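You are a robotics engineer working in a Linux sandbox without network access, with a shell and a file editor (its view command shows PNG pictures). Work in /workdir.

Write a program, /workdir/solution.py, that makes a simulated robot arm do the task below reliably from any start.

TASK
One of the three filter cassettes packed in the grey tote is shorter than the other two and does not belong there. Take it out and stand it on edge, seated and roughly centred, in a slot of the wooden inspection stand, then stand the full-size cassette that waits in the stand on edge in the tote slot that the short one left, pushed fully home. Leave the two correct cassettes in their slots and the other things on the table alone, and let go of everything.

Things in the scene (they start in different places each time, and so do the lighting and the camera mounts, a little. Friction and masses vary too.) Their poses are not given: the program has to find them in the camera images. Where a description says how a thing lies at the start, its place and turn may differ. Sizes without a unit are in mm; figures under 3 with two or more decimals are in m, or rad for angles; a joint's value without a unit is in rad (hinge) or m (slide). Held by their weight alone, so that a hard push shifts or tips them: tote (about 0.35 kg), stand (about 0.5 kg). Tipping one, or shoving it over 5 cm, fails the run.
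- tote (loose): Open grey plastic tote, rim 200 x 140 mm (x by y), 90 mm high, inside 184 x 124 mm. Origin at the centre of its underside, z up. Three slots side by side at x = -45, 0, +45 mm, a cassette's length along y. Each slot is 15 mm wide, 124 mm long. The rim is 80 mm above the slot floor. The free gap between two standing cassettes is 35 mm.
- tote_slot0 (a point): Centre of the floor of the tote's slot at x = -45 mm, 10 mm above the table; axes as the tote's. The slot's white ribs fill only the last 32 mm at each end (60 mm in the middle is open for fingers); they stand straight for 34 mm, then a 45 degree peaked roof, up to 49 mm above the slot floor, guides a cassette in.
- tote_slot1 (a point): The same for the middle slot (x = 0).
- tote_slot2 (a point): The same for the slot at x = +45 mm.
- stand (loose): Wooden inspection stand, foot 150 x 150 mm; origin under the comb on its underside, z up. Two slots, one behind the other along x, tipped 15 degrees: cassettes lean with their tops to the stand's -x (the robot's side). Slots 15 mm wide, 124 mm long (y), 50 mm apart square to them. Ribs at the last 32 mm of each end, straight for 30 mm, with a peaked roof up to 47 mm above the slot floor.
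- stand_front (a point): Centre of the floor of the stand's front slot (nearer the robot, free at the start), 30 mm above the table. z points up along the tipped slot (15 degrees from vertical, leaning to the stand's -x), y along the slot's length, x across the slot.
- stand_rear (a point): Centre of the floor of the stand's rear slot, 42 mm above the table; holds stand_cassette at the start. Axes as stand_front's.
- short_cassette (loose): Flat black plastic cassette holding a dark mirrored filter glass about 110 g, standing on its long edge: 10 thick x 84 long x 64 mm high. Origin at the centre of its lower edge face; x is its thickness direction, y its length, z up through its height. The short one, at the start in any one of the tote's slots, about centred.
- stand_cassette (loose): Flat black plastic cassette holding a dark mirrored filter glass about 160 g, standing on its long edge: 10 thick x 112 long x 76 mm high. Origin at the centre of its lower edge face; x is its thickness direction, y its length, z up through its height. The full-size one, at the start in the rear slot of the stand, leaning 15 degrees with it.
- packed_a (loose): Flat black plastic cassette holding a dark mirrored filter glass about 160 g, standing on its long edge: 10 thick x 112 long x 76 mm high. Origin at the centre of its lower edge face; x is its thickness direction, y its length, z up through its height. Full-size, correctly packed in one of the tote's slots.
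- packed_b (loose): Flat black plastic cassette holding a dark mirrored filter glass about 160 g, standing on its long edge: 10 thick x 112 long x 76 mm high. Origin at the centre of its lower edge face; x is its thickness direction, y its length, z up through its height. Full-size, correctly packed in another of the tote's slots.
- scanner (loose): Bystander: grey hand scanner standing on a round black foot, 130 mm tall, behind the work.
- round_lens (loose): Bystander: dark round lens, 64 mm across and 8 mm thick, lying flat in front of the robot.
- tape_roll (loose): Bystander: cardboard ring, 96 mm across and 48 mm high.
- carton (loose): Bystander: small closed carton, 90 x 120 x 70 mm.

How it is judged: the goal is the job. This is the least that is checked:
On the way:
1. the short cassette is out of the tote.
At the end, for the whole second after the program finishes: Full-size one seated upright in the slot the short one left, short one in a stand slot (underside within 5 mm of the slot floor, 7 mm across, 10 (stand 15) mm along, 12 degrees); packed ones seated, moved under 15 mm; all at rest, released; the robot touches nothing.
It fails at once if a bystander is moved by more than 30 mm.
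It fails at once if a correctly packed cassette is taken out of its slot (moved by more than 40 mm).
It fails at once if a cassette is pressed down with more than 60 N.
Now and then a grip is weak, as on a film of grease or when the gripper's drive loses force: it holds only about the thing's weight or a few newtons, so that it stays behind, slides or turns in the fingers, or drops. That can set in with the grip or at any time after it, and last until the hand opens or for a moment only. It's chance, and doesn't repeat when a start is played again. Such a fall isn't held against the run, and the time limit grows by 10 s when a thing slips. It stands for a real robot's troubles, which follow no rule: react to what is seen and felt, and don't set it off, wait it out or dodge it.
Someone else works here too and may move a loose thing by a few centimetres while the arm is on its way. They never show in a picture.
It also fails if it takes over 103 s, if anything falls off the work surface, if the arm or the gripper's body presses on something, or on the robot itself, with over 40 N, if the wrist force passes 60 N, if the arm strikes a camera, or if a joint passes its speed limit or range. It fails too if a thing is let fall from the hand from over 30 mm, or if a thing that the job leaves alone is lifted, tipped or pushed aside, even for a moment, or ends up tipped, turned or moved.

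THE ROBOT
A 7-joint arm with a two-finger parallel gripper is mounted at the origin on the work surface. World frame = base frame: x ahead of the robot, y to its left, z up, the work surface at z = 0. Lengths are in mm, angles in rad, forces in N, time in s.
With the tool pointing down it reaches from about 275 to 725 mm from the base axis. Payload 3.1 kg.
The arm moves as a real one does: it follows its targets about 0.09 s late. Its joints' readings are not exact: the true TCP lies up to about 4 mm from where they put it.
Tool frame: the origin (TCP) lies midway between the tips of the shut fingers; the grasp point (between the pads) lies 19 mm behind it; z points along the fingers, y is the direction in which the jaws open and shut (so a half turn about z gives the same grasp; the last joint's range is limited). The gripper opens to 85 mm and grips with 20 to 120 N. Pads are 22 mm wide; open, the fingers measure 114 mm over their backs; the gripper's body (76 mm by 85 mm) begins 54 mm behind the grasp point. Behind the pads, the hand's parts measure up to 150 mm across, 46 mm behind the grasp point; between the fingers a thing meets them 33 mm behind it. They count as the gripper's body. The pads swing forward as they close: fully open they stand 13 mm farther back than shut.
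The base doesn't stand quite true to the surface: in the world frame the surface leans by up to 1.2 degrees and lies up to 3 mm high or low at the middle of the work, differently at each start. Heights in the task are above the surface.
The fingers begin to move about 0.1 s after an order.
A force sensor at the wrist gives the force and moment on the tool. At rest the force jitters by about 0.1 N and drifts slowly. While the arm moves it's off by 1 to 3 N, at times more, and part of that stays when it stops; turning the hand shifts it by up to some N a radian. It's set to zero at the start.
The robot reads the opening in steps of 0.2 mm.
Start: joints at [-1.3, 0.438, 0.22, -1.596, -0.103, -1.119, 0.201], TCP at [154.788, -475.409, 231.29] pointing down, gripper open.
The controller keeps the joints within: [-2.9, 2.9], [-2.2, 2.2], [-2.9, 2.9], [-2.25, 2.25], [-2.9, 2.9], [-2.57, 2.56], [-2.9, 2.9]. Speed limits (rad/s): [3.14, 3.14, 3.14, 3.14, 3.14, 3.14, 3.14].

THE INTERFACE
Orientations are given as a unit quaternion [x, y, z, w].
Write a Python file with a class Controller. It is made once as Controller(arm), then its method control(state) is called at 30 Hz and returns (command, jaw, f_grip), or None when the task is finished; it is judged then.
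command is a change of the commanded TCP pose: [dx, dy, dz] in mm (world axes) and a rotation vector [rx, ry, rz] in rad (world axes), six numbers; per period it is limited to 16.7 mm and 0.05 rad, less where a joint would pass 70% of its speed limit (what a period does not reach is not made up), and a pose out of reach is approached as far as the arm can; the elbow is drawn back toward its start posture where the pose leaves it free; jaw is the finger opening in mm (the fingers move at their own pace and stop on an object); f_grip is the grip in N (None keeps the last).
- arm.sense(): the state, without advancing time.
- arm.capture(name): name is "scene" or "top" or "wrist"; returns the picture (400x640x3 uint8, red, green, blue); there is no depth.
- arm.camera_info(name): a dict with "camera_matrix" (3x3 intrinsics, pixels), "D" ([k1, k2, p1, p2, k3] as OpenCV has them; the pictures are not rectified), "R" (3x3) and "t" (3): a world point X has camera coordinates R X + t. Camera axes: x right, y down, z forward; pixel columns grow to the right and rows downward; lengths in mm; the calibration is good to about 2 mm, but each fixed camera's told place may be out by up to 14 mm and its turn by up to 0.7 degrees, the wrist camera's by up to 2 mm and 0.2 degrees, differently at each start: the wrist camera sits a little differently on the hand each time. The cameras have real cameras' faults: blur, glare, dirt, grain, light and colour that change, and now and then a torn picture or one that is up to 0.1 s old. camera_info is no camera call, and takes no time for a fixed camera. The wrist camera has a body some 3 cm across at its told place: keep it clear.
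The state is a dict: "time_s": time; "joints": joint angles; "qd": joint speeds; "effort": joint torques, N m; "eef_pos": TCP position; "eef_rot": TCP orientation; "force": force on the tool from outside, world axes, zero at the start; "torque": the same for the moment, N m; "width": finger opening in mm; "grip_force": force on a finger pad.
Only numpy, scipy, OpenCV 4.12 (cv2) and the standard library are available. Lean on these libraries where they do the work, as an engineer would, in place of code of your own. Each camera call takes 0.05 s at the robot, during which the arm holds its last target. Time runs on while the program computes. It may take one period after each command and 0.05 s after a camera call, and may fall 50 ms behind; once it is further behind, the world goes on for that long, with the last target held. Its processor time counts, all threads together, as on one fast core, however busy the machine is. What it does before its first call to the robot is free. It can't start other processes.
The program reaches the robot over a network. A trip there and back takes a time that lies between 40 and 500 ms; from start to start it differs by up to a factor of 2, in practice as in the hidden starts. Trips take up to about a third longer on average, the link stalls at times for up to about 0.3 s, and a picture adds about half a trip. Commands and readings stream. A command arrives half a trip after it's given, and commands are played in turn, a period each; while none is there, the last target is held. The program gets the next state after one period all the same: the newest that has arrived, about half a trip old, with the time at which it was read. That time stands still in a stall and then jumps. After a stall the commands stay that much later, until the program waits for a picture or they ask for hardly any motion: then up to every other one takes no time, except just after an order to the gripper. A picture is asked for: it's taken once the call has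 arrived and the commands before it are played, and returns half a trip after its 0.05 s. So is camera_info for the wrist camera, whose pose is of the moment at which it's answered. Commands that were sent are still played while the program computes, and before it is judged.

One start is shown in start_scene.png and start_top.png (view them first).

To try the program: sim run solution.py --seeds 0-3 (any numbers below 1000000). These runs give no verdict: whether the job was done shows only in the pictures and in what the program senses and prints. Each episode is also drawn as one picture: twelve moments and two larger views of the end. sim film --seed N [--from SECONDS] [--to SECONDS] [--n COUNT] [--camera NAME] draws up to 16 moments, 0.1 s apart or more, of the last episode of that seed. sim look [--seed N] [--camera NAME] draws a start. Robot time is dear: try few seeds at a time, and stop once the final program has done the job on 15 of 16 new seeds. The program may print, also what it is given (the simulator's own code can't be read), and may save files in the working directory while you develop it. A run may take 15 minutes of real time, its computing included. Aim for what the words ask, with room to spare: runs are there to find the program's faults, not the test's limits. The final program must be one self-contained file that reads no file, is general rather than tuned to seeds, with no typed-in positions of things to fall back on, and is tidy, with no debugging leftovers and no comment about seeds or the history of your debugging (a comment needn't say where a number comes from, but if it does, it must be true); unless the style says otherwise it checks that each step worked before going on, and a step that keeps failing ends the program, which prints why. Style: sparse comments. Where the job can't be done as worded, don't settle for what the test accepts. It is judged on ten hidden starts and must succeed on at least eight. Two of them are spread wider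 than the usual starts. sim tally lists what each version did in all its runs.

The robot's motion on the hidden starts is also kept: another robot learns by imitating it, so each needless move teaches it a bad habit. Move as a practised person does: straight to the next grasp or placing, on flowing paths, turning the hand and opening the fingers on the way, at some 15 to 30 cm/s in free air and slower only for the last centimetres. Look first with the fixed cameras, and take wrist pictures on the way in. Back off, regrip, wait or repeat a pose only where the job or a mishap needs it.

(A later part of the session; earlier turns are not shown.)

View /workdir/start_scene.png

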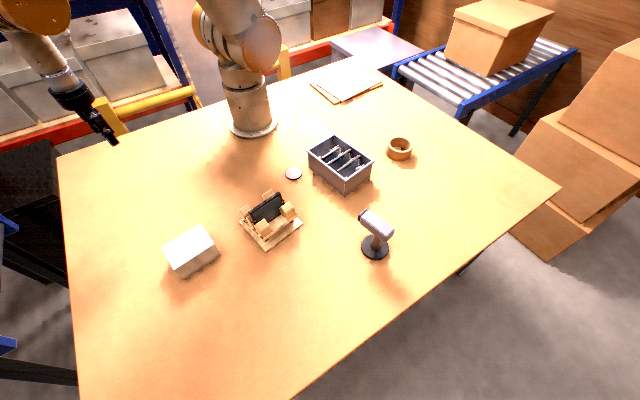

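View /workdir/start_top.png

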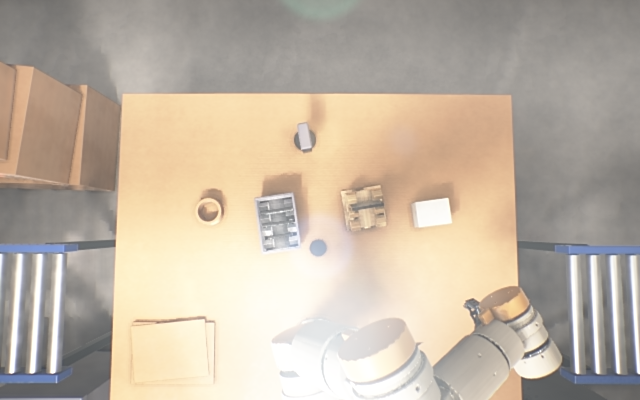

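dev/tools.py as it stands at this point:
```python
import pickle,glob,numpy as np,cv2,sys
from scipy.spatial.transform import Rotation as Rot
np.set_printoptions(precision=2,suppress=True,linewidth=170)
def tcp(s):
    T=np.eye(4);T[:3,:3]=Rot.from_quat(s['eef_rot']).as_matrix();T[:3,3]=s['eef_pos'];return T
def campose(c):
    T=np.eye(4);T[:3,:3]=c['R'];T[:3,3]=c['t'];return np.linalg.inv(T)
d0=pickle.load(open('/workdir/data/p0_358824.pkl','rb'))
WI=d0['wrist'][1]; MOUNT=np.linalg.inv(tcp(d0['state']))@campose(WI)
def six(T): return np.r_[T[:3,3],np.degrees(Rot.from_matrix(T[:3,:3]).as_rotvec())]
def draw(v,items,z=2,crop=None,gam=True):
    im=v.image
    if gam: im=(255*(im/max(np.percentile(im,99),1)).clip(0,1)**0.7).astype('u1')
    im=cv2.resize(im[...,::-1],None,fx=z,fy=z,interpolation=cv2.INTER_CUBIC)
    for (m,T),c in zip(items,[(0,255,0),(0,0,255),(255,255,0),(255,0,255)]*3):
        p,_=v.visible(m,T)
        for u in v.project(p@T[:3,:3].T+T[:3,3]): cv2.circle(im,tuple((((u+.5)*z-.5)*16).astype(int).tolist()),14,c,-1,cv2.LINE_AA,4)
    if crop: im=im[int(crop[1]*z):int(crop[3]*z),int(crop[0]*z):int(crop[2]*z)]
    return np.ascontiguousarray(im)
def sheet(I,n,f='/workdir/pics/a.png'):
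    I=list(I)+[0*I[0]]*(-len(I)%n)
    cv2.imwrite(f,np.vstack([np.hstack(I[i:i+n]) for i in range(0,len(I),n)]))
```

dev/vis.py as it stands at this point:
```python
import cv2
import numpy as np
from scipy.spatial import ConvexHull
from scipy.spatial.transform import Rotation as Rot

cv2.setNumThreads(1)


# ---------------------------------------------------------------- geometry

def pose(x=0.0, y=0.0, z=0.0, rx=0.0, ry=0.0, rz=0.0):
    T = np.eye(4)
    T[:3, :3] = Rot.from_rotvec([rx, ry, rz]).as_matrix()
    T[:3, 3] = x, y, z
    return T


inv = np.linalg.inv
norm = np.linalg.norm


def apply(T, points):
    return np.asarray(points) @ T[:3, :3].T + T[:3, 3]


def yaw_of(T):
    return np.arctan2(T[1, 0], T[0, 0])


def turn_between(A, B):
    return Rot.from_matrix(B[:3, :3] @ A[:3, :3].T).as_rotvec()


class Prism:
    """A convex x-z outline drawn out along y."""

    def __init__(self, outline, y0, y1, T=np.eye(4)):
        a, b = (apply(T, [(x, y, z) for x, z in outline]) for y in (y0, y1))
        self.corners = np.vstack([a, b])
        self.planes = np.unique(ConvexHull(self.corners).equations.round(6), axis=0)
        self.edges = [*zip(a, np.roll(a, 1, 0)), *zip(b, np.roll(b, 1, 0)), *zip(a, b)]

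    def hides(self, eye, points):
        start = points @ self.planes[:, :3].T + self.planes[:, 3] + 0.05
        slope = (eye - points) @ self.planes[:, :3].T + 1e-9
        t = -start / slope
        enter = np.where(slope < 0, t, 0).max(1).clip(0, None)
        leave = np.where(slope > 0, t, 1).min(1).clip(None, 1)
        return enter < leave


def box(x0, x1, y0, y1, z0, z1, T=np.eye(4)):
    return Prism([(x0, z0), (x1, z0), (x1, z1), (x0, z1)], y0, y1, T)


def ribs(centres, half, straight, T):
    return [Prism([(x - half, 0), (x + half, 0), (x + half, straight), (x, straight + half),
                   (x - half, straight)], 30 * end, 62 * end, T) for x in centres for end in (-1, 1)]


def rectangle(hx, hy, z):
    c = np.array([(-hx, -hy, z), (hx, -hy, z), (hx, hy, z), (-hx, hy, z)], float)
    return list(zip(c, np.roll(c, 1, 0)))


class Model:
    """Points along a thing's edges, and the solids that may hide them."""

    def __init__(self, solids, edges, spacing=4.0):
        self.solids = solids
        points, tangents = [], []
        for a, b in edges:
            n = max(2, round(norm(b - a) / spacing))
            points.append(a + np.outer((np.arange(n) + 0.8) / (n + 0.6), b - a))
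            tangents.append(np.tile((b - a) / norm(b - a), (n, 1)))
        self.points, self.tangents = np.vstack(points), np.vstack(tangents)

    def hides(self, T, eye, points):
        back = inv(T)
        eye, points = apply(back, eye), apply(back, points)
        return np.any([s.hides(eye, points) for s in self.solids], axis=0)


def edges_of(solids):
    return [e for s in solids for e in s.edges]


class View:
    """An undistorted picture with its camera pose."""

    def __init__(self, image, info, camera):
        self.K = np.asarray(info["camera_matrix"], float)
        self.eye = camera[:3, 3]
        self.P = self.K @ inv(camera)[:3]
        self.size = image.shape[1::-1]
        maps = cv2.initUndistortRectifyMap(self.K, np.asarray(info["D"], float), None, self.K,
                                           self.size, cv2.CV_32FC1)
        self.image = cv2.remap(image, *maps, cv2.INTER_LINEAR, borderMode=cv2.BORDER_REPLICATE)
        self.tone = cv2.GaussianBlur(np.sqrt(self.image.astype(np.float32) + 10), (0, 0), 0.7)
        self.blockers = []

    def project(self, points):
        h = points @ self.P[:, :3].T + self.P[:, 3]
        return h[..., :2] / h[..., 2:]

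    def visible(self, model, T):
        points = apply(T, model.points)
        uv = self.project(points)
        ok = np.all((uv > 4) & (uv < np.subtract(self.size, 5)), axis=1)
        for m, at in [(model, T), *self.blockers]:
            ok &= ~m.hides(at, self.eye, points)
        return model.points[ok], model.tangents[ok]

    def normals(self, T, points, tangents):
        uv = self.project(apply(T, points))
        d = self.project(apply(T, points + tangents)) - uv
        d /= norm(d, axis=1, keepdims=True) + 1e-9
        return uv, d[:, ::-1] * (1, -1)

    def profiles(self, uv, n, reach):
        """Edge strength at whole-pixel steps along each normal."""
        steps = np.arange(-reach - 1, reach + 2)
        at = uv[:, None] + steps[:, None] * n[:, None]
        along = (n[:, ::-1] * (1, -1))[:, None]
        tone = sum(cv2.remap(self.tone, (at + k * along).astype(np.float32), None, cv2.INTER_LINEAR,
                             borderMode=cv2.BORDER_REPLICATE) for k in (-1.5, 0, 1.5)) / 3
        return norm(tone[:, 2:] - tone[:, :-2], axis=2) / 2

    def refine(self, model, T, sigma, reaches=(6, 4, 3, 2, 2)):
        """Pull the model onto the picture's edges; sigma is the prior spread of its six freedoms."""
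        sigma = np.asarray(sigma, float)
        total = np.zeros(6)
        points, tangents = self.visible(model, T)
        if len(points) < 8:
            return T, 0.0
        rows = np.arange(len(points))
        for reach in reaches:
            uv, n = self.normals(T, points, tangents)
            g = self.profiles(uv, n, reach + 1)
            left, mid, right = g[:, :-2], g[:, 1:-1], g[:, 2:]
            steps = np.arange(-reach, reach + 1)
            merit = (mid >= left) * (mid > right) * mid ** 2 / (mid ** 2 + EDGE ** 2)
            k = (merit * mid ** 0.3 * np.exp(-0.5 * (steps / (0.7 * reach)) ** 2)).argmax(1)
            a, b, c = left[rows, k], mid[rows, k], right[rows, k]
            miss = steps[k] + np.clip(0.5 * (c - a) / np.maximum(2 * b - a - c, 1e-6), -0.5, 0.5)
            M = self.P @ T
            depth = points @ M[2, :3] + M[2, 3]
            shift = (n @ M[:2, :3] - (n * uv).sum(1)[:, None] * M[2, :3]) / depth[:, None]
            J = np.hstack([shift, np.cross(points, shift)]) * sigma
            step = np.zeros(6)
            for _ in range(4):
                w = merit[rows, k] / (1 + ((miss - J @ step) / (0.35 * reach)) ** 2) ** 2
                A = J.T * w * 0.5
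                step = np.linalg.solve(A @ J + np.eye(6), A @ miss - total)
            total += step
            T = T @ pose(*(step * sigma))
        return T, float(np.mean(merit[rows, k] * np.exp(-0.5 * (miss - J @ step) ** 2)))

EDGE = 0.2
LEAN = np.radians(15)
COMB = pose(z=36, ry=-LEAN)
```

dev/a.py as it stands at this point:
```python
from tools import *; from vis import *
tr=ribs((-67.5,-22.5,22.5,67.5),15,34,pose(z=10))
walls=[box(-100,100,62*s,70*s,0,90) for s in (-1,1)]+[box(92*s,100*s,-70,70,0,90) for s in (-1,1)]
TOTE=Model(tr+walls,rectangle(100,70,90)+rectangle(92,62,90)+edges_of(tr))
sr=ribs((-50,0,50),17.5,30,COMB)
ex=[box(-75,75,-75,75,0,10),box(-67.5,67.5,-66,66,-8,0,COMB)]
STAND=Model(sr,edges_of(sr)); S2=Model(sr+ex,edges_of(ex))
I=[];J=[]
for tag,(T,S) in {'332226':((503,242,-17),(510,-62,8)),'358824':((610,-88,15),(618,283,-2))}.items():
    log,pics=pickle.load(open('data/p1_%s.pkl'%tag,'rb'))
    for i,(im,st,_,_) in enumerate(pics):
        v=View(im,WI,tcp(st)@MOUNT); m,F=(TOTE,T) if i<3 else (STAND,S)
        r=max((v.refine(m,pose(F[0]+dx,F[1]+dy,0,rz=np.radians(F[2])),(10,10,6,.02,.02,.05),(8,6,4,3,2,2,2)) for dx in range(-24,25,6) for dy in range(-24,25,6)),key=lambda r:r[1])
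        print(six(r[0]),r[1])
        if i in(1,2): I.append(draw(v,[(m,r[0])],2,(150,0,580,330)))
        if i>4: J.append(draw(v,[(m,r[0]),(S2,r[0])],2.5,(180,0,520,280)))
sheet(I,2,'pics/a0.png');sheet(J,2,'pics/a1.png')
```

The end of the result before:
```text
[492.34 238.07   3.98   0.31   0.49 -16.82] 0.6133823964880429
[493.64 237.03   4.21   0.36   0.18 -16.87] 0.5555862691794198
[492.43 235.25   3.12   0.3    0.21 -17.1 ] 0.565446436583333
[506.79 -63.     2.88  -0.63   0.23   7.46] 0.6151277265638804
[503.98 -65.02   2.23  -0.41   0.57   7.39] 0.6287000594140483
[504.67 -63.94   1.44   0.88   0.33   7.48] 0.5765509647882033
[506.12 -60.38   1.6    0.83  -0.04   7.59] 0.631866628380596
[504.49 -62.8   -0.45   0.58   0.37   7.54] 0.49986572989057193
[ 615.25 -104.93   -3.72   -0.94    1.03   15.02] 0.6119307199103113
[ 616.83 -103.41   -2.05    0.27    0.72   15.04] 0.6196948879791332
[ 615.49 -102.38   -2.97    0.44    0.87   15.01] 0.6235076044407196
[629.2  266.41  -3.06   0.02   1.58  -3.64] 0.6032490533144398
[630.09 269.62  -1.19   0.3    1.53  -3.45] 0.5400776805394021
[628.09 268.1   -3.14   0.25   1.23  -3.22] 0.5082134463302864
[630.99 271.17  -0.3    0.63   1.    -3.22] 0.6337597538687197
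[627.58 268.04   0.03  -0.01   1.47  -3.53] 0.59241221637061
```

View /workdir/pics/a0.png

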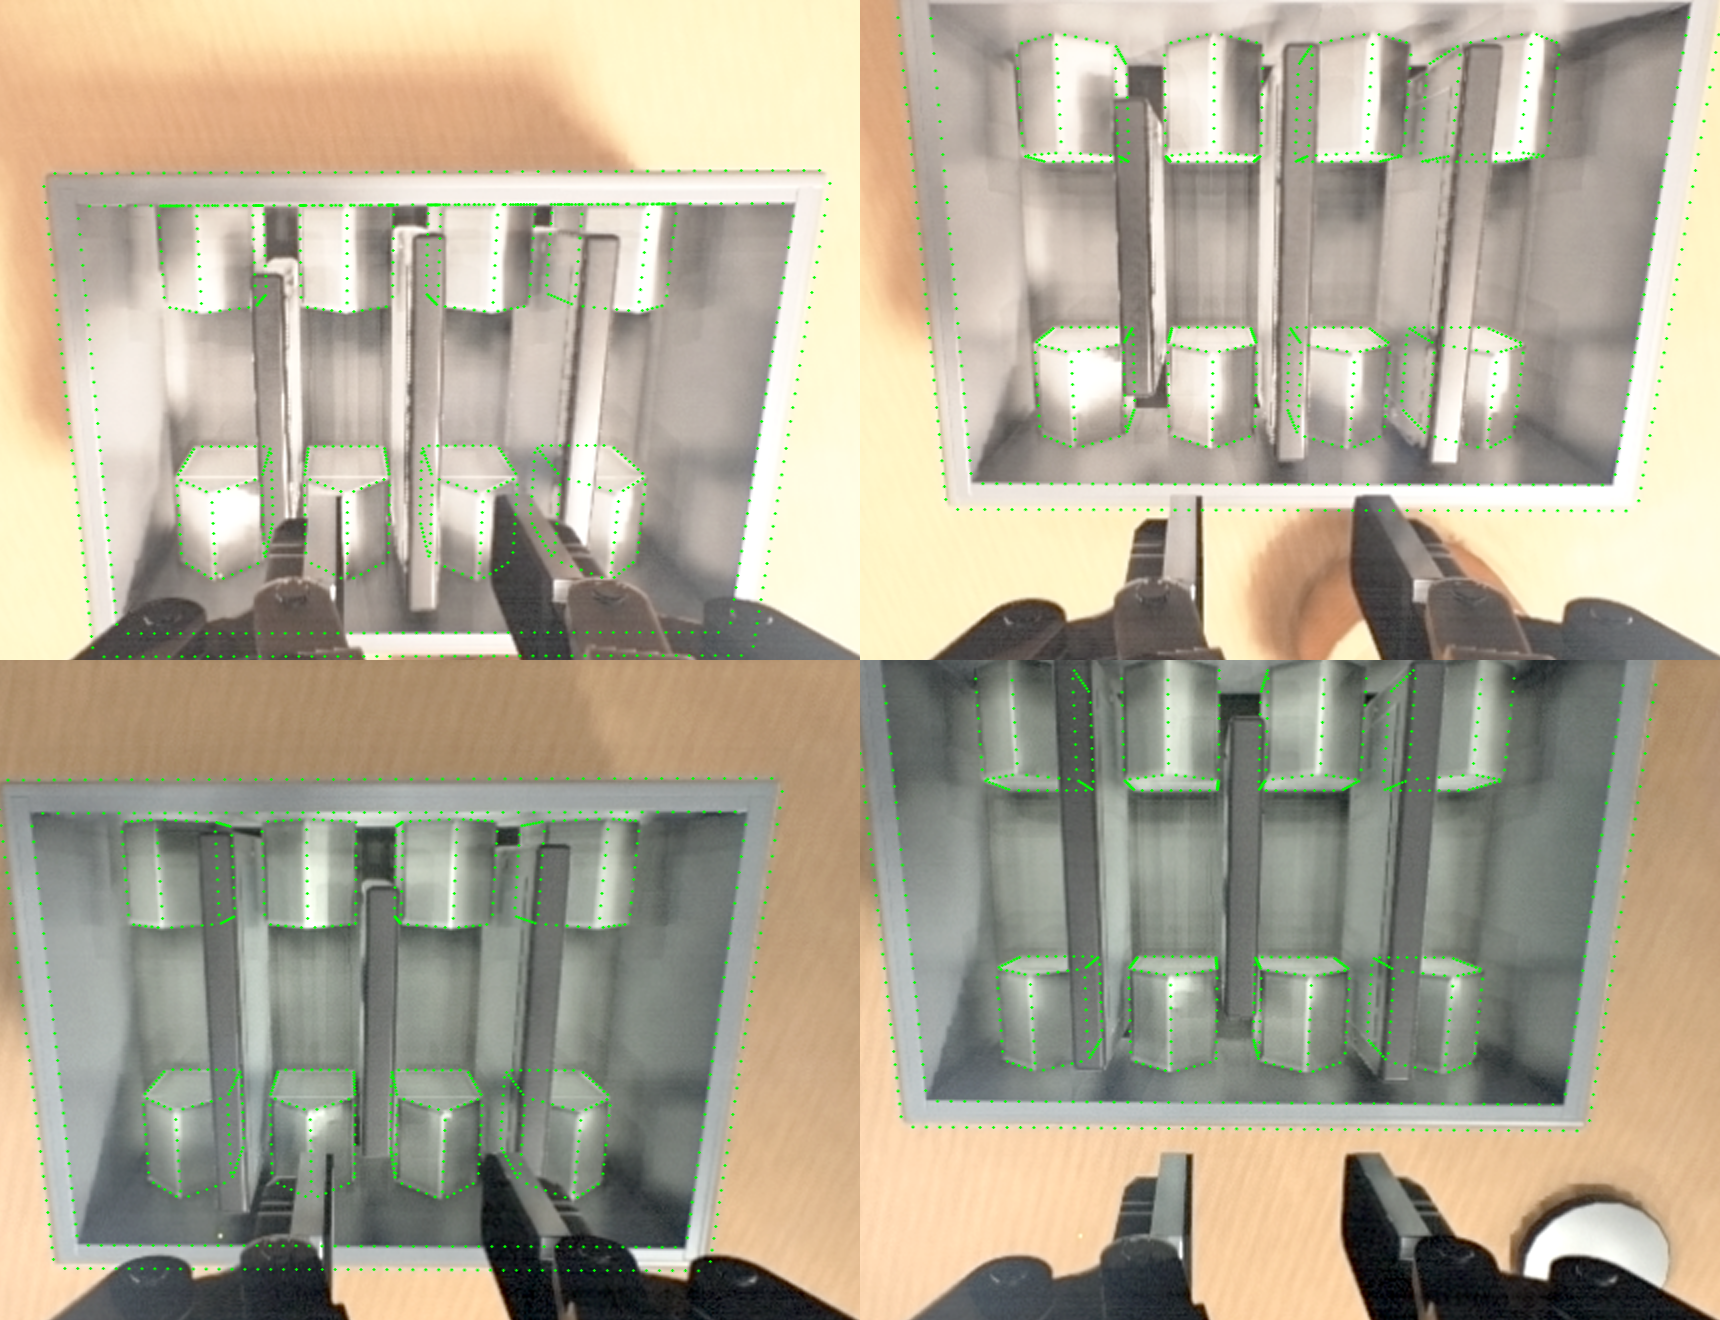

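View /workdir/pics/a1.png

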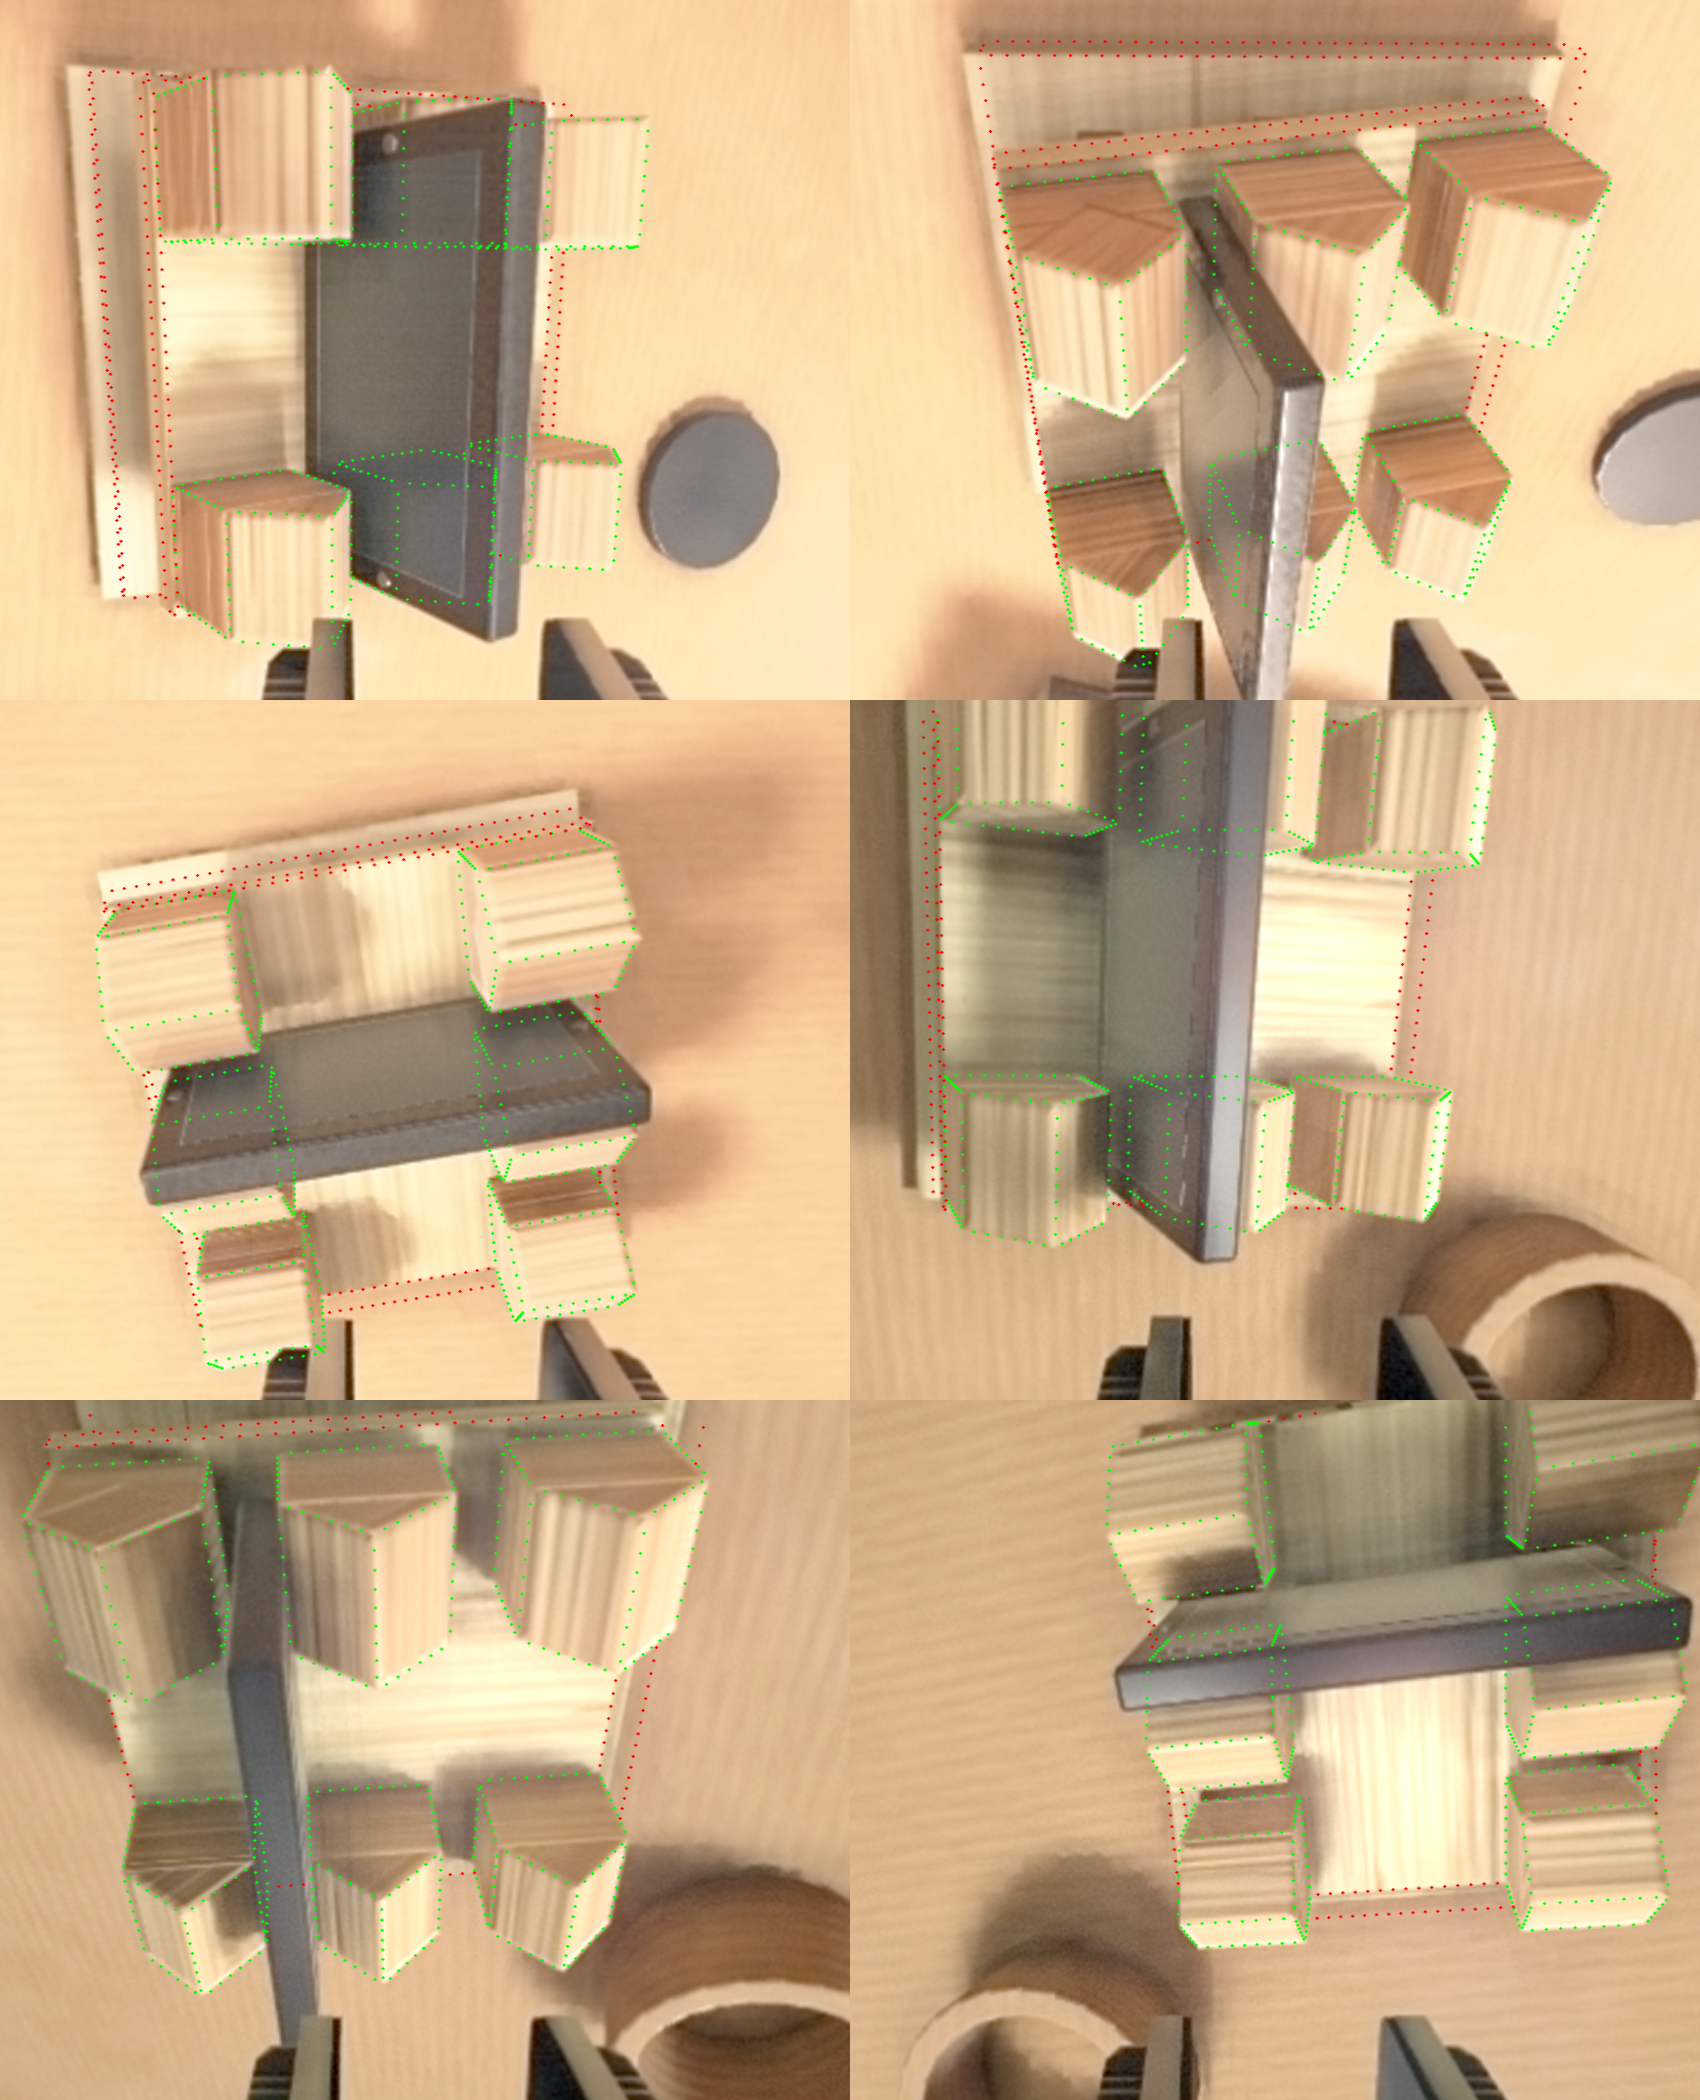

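```bash
cd /workdir; mkdir -p looks; for s in $(seq 2 25); do cp pics/look_$((s+4)).png looks/top_$s.png; done
for s in $(seq 0 23); do f=$(sim look --seed $s --camera wrist | awk '{print $2}'); mv $f looks/wrist_$s.png; done
python3 - <<'E'
s=open('dev/vis.py').read()
s=s.replace("cv2.GaussianBlur(np.sqrt(self.image.astype(np.float32) + 10), (0, 0), 0.7)","cv2.GaussianBlur(self.image.astype(np.float32), (0, 0), 0.7)")
s=s.replace("return norm(tone[:, 2:] - tone[:, :-2], axis=2) / 2","return norm(tone[:, 2:] - tone[:, :-2], axis=2) / np.sqrt(tone.mean((1, 2))[:, None] + 10) / 4")
open('dev/vis.py','w').write(s)
E
cat > dev/a.py <<'E'
from tools import *; from vis import *
def pads(w):
    tip=np.sqrt(57.15**2-(w/2-5.4)**2)-56.9
    s=[box(-11,11,k*w/2,k*(w/2+7.5),tip-37.5,tip) for k in(-1,1)]
    return Model(s,edges_of(s),2)
I=[];X=[]
for s in range(24):
    v=View(cv2.imread('looks/wrist_%d.png'%s)[...,::-1].copy(),WI,MOUNT); m=pads(85.4)
    r=max((v.refine(m,pose(dx,dy),(2,2,2,1e-3,1e-3,1e-3)) for dx in (-1,1) for dy in (-1,1)),key=lambda r:r[1]);print(s,six(r[0]),r[1]);X.append(six(r[0]))
    if s<4:I.append(draw(v,[(m,r[0])],4,(180,240,580,350)))
print(np.mean(X,0),np.std(X,0))
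for tag in ('332226','358824'):
  for i in range(8):
    v=View(pickle.load(open('data/p1_%s.pkl'%tag,'rb'))[1][i][0],WI,MOUNT);m=pads(32)
    r=max((v.refine(m,pose(dx,dy),(2,2,2,1e-3,1e-3,1e-3)) for dx in (-1,1) for dy in (-1,1)),key=lambda r:r[1]);print(tag,six(r[0]),r[1])
I.append(draw(v,[(m,r[0])],4,(180,240,580,350)))
sheet(I[1:],1)
E
python3 dev/a.py
```

View /workdir/pics/a.png

```text
0 [-0.22 -0.2  -1.18 -0.   -0.    0.  ] 0.42387682463869975
1 [-1.13 -1.82 -0.57  0.   -0.   -0.  ] 0.43707652813815684
2 [-1.17 -0.44 -0.87  0.    0.   -0.  ] 0.36023870189909457
3 [-0.79 -0.25 -0.68 -0.   -0.   -0.  ] 0.43627851656922334
4 [-0.7  -0.55  0.26  0.01 -0.   -0.  ] 0.4261777690940396
5 [ 0.15 -0.11 -1.24 -0.   -0.    0.  ] 0.4045889665716428
6 [-0.84 -0.23 -1.08  0.01 -0.   -0.  ] 0.47526790780936373
7 [-1.01 -1.12 -1.18  0.01 -0.   -0.  ] 0.4210183339212963
8 [-0.8  -1.42 -1.05 -0.    0.    0.  ] 0.4512119844879642
9 [ 0.37  0.07 -1.12  0.   -0.   -0.  ] 0.3836173080503666
10 [-0.64 -1.44 -0.73  0.01  0.   -0.  ] 0.38001929854333916
11 [-0.34 -0.98 -2.15 -0.   -0.    0.01] 0.38722961910715453
12 [ 1.   -0.82 -1.87  0.01  0.   -0.  ] 0.4795737591274797
13 [-0.74  0.06 -1.46 -0.01  0.    0.01] 0.4291468585891838
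14 [-1.09 -0.39 -0.94 -0.    0.   -0.  ] 0.5034139949164879
15 [-0.38 -2.14 -1.06 -0.   -0.   -0.  ] 0.38069700943089024
16 [-0.76 -1.07 -1.72 -0.   -0.    0.  ] 0.4461342583034106
17 [ 0.   -1.02 -1.76  0.   -0.   -0.01] 0.4640325602835965
18 [ 0.23 -1.12  0.83 -0.   -0.    0.  ] 0.2970684667262839
19 [-0.88 -1.72 -0.86  0.01  0.   -0.  ] 0.5124339652703892
20 [-0.57 -0.15 -0.4  -0.   -0.   -0.  ] 0.36546037434626527
21 [ 1.25 -0.66 -1.37  0.   -0.   -0.  ] 0.3913227207593287
22 [-1.07 -0.59  0.04 -0.   -0.    0.  ] 0.39127487771300584
23 [-0.74 -0.9  -0.27  0.    0.   -0.  ] 0.38411227747438215
[-0.45 -0.79 -0.94  0.   -0.   -0.  ] [0.64 0.6  0.67 0.   0.   0.  ]
332226 [-2.33 -0.07  0.99 -0.01  0.   -0.  ] 0.48419026531701703
332226 [-2.18 -0.22 -0.17  0.    0.   -0.  ] 0.4823844553723869
332226 [-0.66 -0.14 -1.46 -0.    0.   -0.  ] 0.5130213120789054
332226 [-2.01 -0.08 -1.16 -0.01 -0.   -0.  ] 0.5369227116470097
332226 [-2.25 -0.09 -1.   -0.   -0.   -0.  ] 0.5150805323277595
332226 [-2.24 -0.14 -0.2  -0.   -0.   -0.  ] 0.4662065651661173
332226 [-2.37 -0.09  0.72 -0.    0.   -0.01] 0.4452880816673702
332226 [-1.28 -0.11 -1.4  -0.    0.   -0.01] 0.5397415209890997
358824 [-0.41 -2.15 -1.65  0.01  0.    0.  ] 0.5148017201697573
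358824 [-0.27 -2.21 -1.72  0.    0.    0.  ] 0.47096653351729884
358824 [-0.54 -2.14 -1.88  0.    0.   -0.  ] 0.4678569929621494
358824 [-1.   -2.03 -1.11  0.01  0.   -0.  ] 0.49781998569777586
358824 [-0.76 -2.05 -1.39  0.01  0.    0.  ] 0.4880803076414642
358824 [-0.69 -2.07 -1.38  0.    0.    0.  ] 0.4551527430488251
358824 [-0.36 -2.16 -1.87  0.    0.    0.  ] 0.4582000559919381
358824 [-2.51 -1.58  0.95 -0.    0.   -0.  ] 0.585803588462796
```

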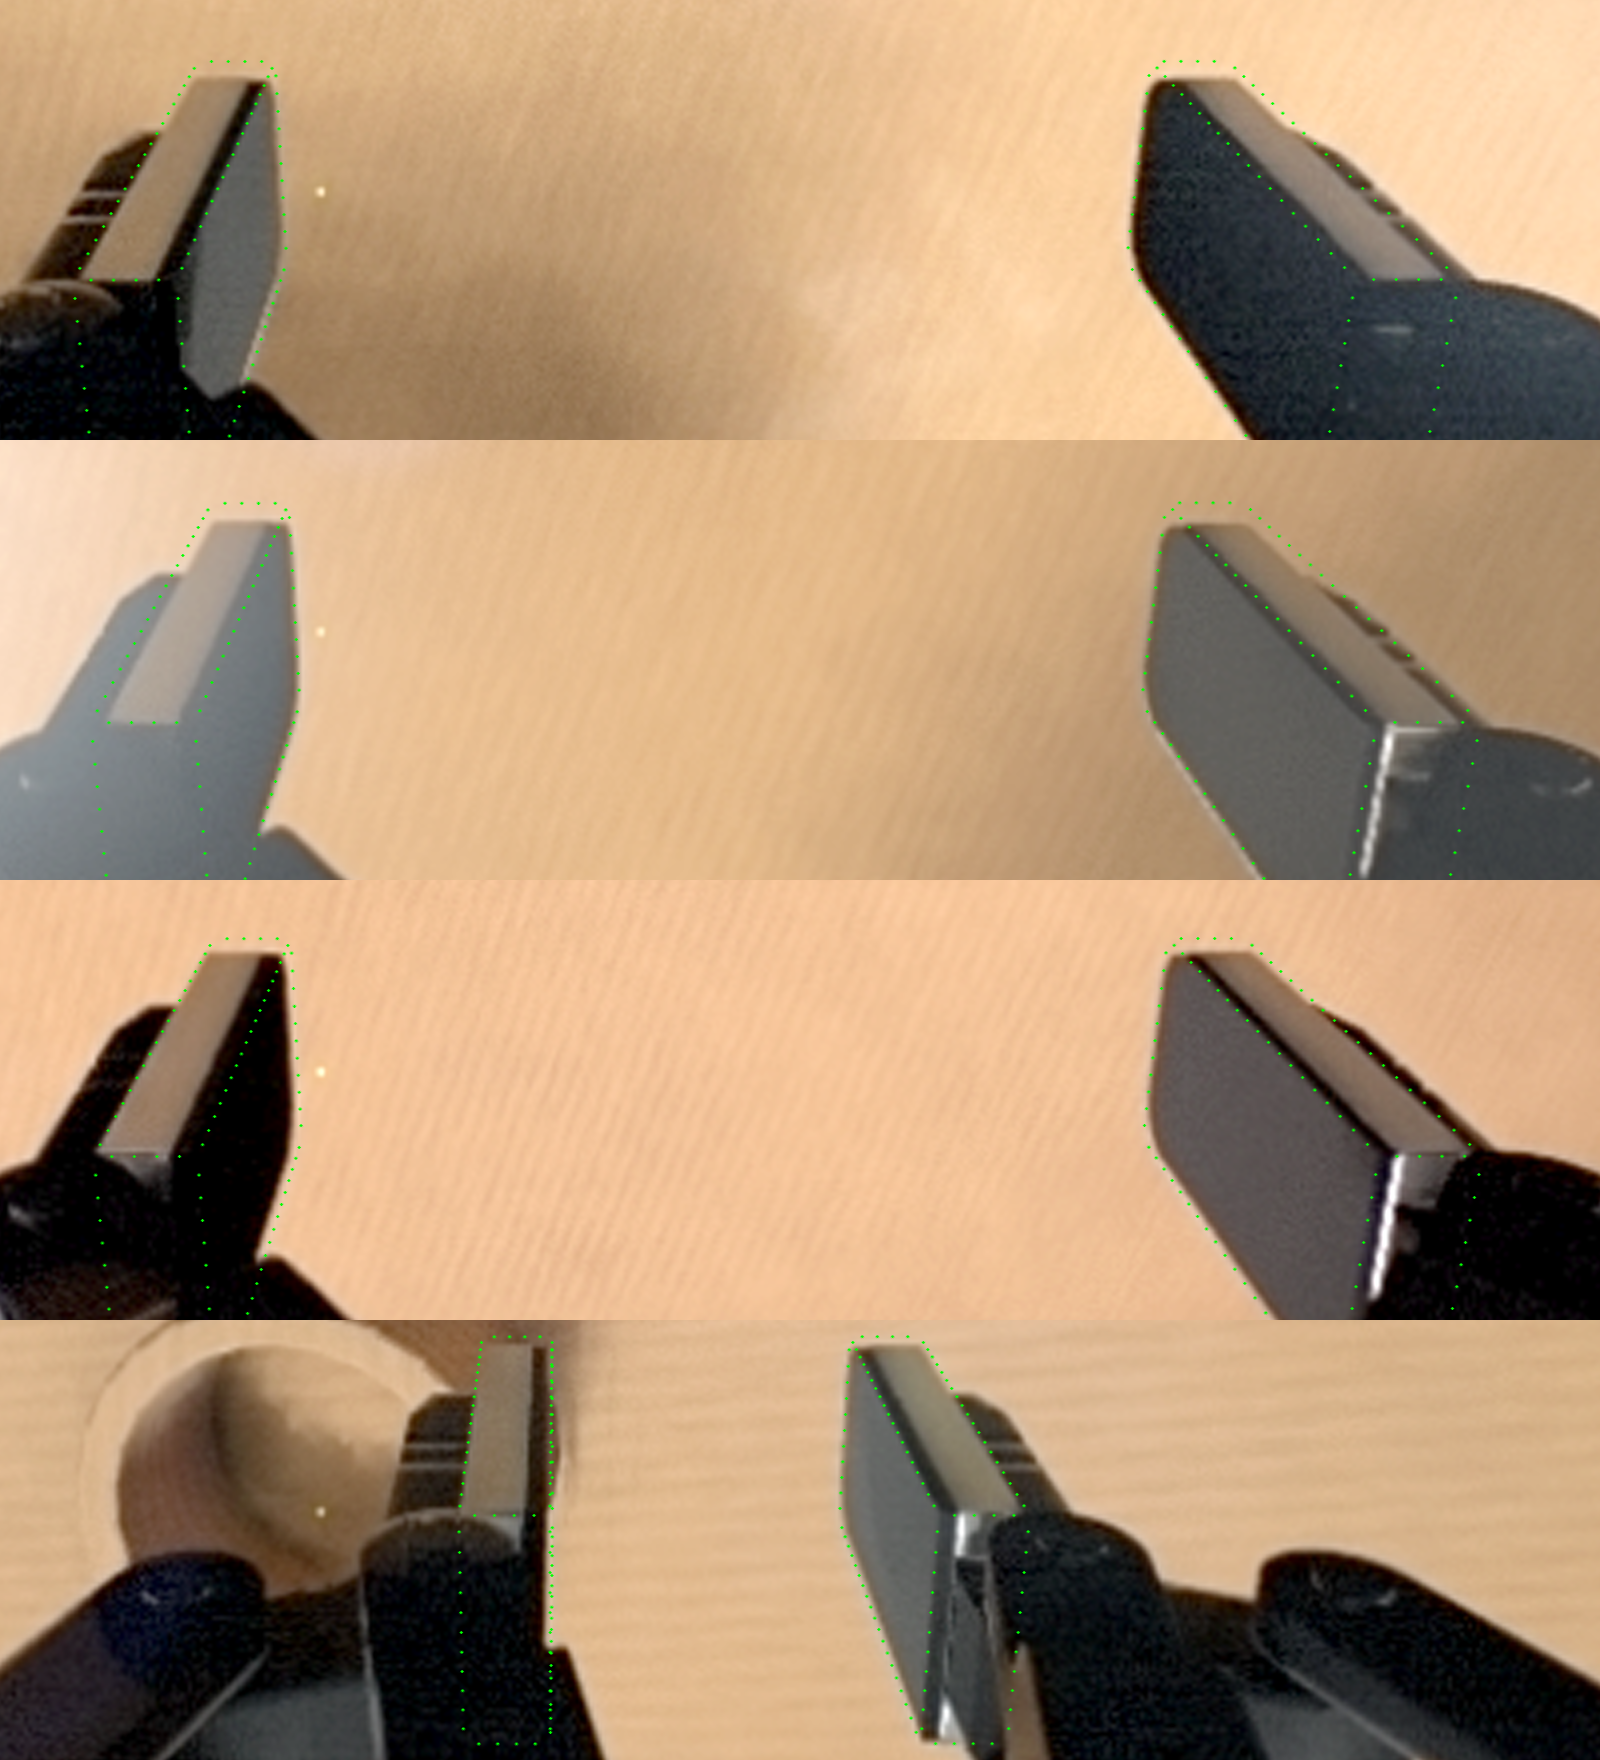

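```bash
cd /workdir; python3 - <<'E'
s=open('dev/vis.py').read()
s=s.replace("""        self.blockers = []
""","""        self.blockers = []
        # Edge direction as a doubled angle, weighted by a saturating edge strength.
        gx, gy = (cv2.Sobel(self.tone, -1, k, 1 - k, scale=1 / 16) for k in (1, 0))
        add = np.ones((1, 3), np.float32)
        xx, yy, xy, light = (cv2.transform(a, add) for a in (gx * gx, gy * gy, gx * gy, self.tone))
        light = light / 3 + 10
        floor = max(EDGE ** 2, 4 * float(np.median(((xx + yy) / light)[::7, ::7])))
        self.grain = cv2.merge([xx - yy, 2 * xy]) / (xx + yy + 2 * floor * light)[..., None]
""")
s=s.replace("""    def profiles(""",'''    def search(self, model, starts, shifts, blur, count=1, apart=6.0, samples=200):
        """The best matches among all start poses, each moved by all shifts: [(pose, score)]."""
        grain = cv2.GaussianBlur(self.grain, (0, 0), blur)
        moved = (shifts @ self.P[:, :3].T).astype(np.float32)
        scores = np.full((len(starts), len(shifts)), -1.0)
        for i, T in enumerate(starts):
            points, tangents = self.visible(model, T, framed=False)
            if len(points) < 8:
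                continue
            pick = np.linspace(0, len(points) - 1, min(samples, len(points))).astype(int)
            _, n = self.normals(T, points[pick], tangents[pick])
            want = np.c_[n[:, 0] ** 2 - n[:, 1] ** 2, 2 * n[:, 0] * n[:, 1]].astype(np.float32)
            h = apply(self.P @ T, points[pick]).astype(np.float32)
            u, v, depth = (moved[:, k, None] + h[:, k] for k in range(3))
            seen = cv2.remap(grain, u / depth, v / depth, cv2.INTER_NEAREST)
            scores[i] = seen.reshape(len(shifts), -1) @ want.ravel() / len(pick)
        found = []
        for _ in range(count):
            i, j = np.unravel_index(scores.argmax(), scores.shape)
            found.append((pose(*shifts[j]) @ starts[i], scores[i, j]))
            scores[:, norm(shifts - shifts[j], axis=1) < apart] = -1
        return found

    def profiles(''')
s=s.replace("def visible(self, model, T):","def visible(self, model, T, framed=True):").replace("5)), axis=1)\n","5)), axis=1) | (not framed)\n")
s+='''

def grid(*axes):
    return np.stack(np.meshgrid(*axes), -1).reshape(-1, len(axes)).astype(float)

def span(reach, step):
    return np.arange(-reach, reach + step / 2, step)

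def slab(length, height, T=np.eye(4)):
    return box(-5, 5, -length / 2, length / 2, 0, height, T)
tr=ribs((-67.5,-22.5,22.5,67.5),15,34,pose(z=10))
walls=[box(-100,100,62*s,70*s,0,90) for s in (-1,1)]+[box(92*s,100*s,-70,70,0,90) for s in (-1,1)]
cs=[slab(112,76,pose(x,0,10)) for x in (-45,0,45)]
rim=rectangle(99.5,69.5,90)+rectangle(92,62,90)
TOTE=Model(tr+walls+cs,rim+edges_of(tr))
TOTEC=Model(tr+walls+cs,rim+rim[:4]*2+edges_of(tr)+edges_of(cs),6)
sr=ribs((-50,0,50),17.5,30,COMB)+[box(-65,85,-75,75,0,10),box(-67.5,67.5,-66,66,-8,0,COMB)]
c=[slab(112,76,COMB@pose(23))]
STAND=Model(sr+c,edges_of(sr))
STANDC=Model(sr+c,edges_of(sr+c*3),6)
'''
open('dev/vis.py','w').write(s)
E
cat > dev/a.py <<'E'
from tools import *; from vis import *
import time
I=[];c=d0['top'][1]
for s in range(2,26):
    t=time.process_time()
    v=View(cv2.imread('looks/top_%d.png'%s)[...,::-1].copy(),c,campose(c))
    G=grid(np.arange(280,780,5),span(520,5),[0])
    busy=cv2.blur(norm(v.grain,axis=2),(31,31));uv=v.project(G+(0,0,50)).astype(int);b=busy[uv[:,1],uv[:,0]]
    G=G[b>np.percentile(b,85)]
    st=[pose(530,rz=a) for a in np.radians(span(40,5))]
    a=v.search(TOTEC,st,G-(530,0,0),.6,2,70); G=G[norm(G-a[0][0][:3,3],axis=1)>140]
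    b=v.search(STANDC,st,G-(530,0,0),.6,2,70)
    print(s,np.array([a[0][1],a[1][1],b[0][1],b[1][1]]),time.process_time()-t)
    I.append(draw(v,[(Model(walls,rim[:4],10),a[0][0]),(Model(sr,rectangle(75,75,10)+edges_of(STAND.solids[-1:]),15),b[0][0])],1.3,(160,130,470,290)))
sheet(I,4)
E
OMP_NUM_THREADS=1 python3 dev/a.py
```

View /workdir/pics/a.png

```text
2 [0.38 0.22 0.42 0.17] 0.33853650699999993
3 [0.43 0.25 0.33 0.17] 0.3026456649999999
4 [0.42 0.27 0.42 0.19] 0.25383870799999997
5 [0.42 0.22 0.33 0.17] 0.26624396799999994
6 [0.32 0.19 0.25 0.13] 0.24183653900000013
7 [0.47 0.3  0.36 0.23] 0.250335247
8 [0.46 0.23 0.34 0.2 ] 0.2500668319999999
9 [0.33 0.16 0.23 0.15] 0.27006911099999975
10 [0.45 0.21 0.38 0.21] 0.27473575000000006
11 [0.34 0.2  0.3  0.17] 0.2964728270000001
12 [0.47 0.2  0.31 0.15] 0.2639019199999999
13 [0.34 0.17 0.23 0.12] 0.27253982499999996
14 [0.46 0.24 0.34 0.16] 0.31168946399999964
15 [0.4  0.22 0.32 0.19] 0.282908806
16 [0.39 0.27 0.35 0.15] 0.30704138500000067
17 [0.46 0.21 0.38 0.15] 0.3285975299999997
18 [0.41 0.22 0.36 0.15] 0.2682322319999999
19 [0.43 0.24 0.45 0.18] 0.39048168500000013
20 [0.36 0.22 0.35 0.18] 0.3739879290000001
21 [0.46 0.25 0.32 0.19] 0.2954988690000002
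22 [0.44 0.24 0.4  0.22] 0.3280449619999999
23 [0.44 0.27 0.31 0.21] 0.2846151189999997
24 [0.42 0.2  0.35 0.17] 0.2839443749999999
25 [0.39 0.2  0.26 0.16] 0.3100415630000004
```

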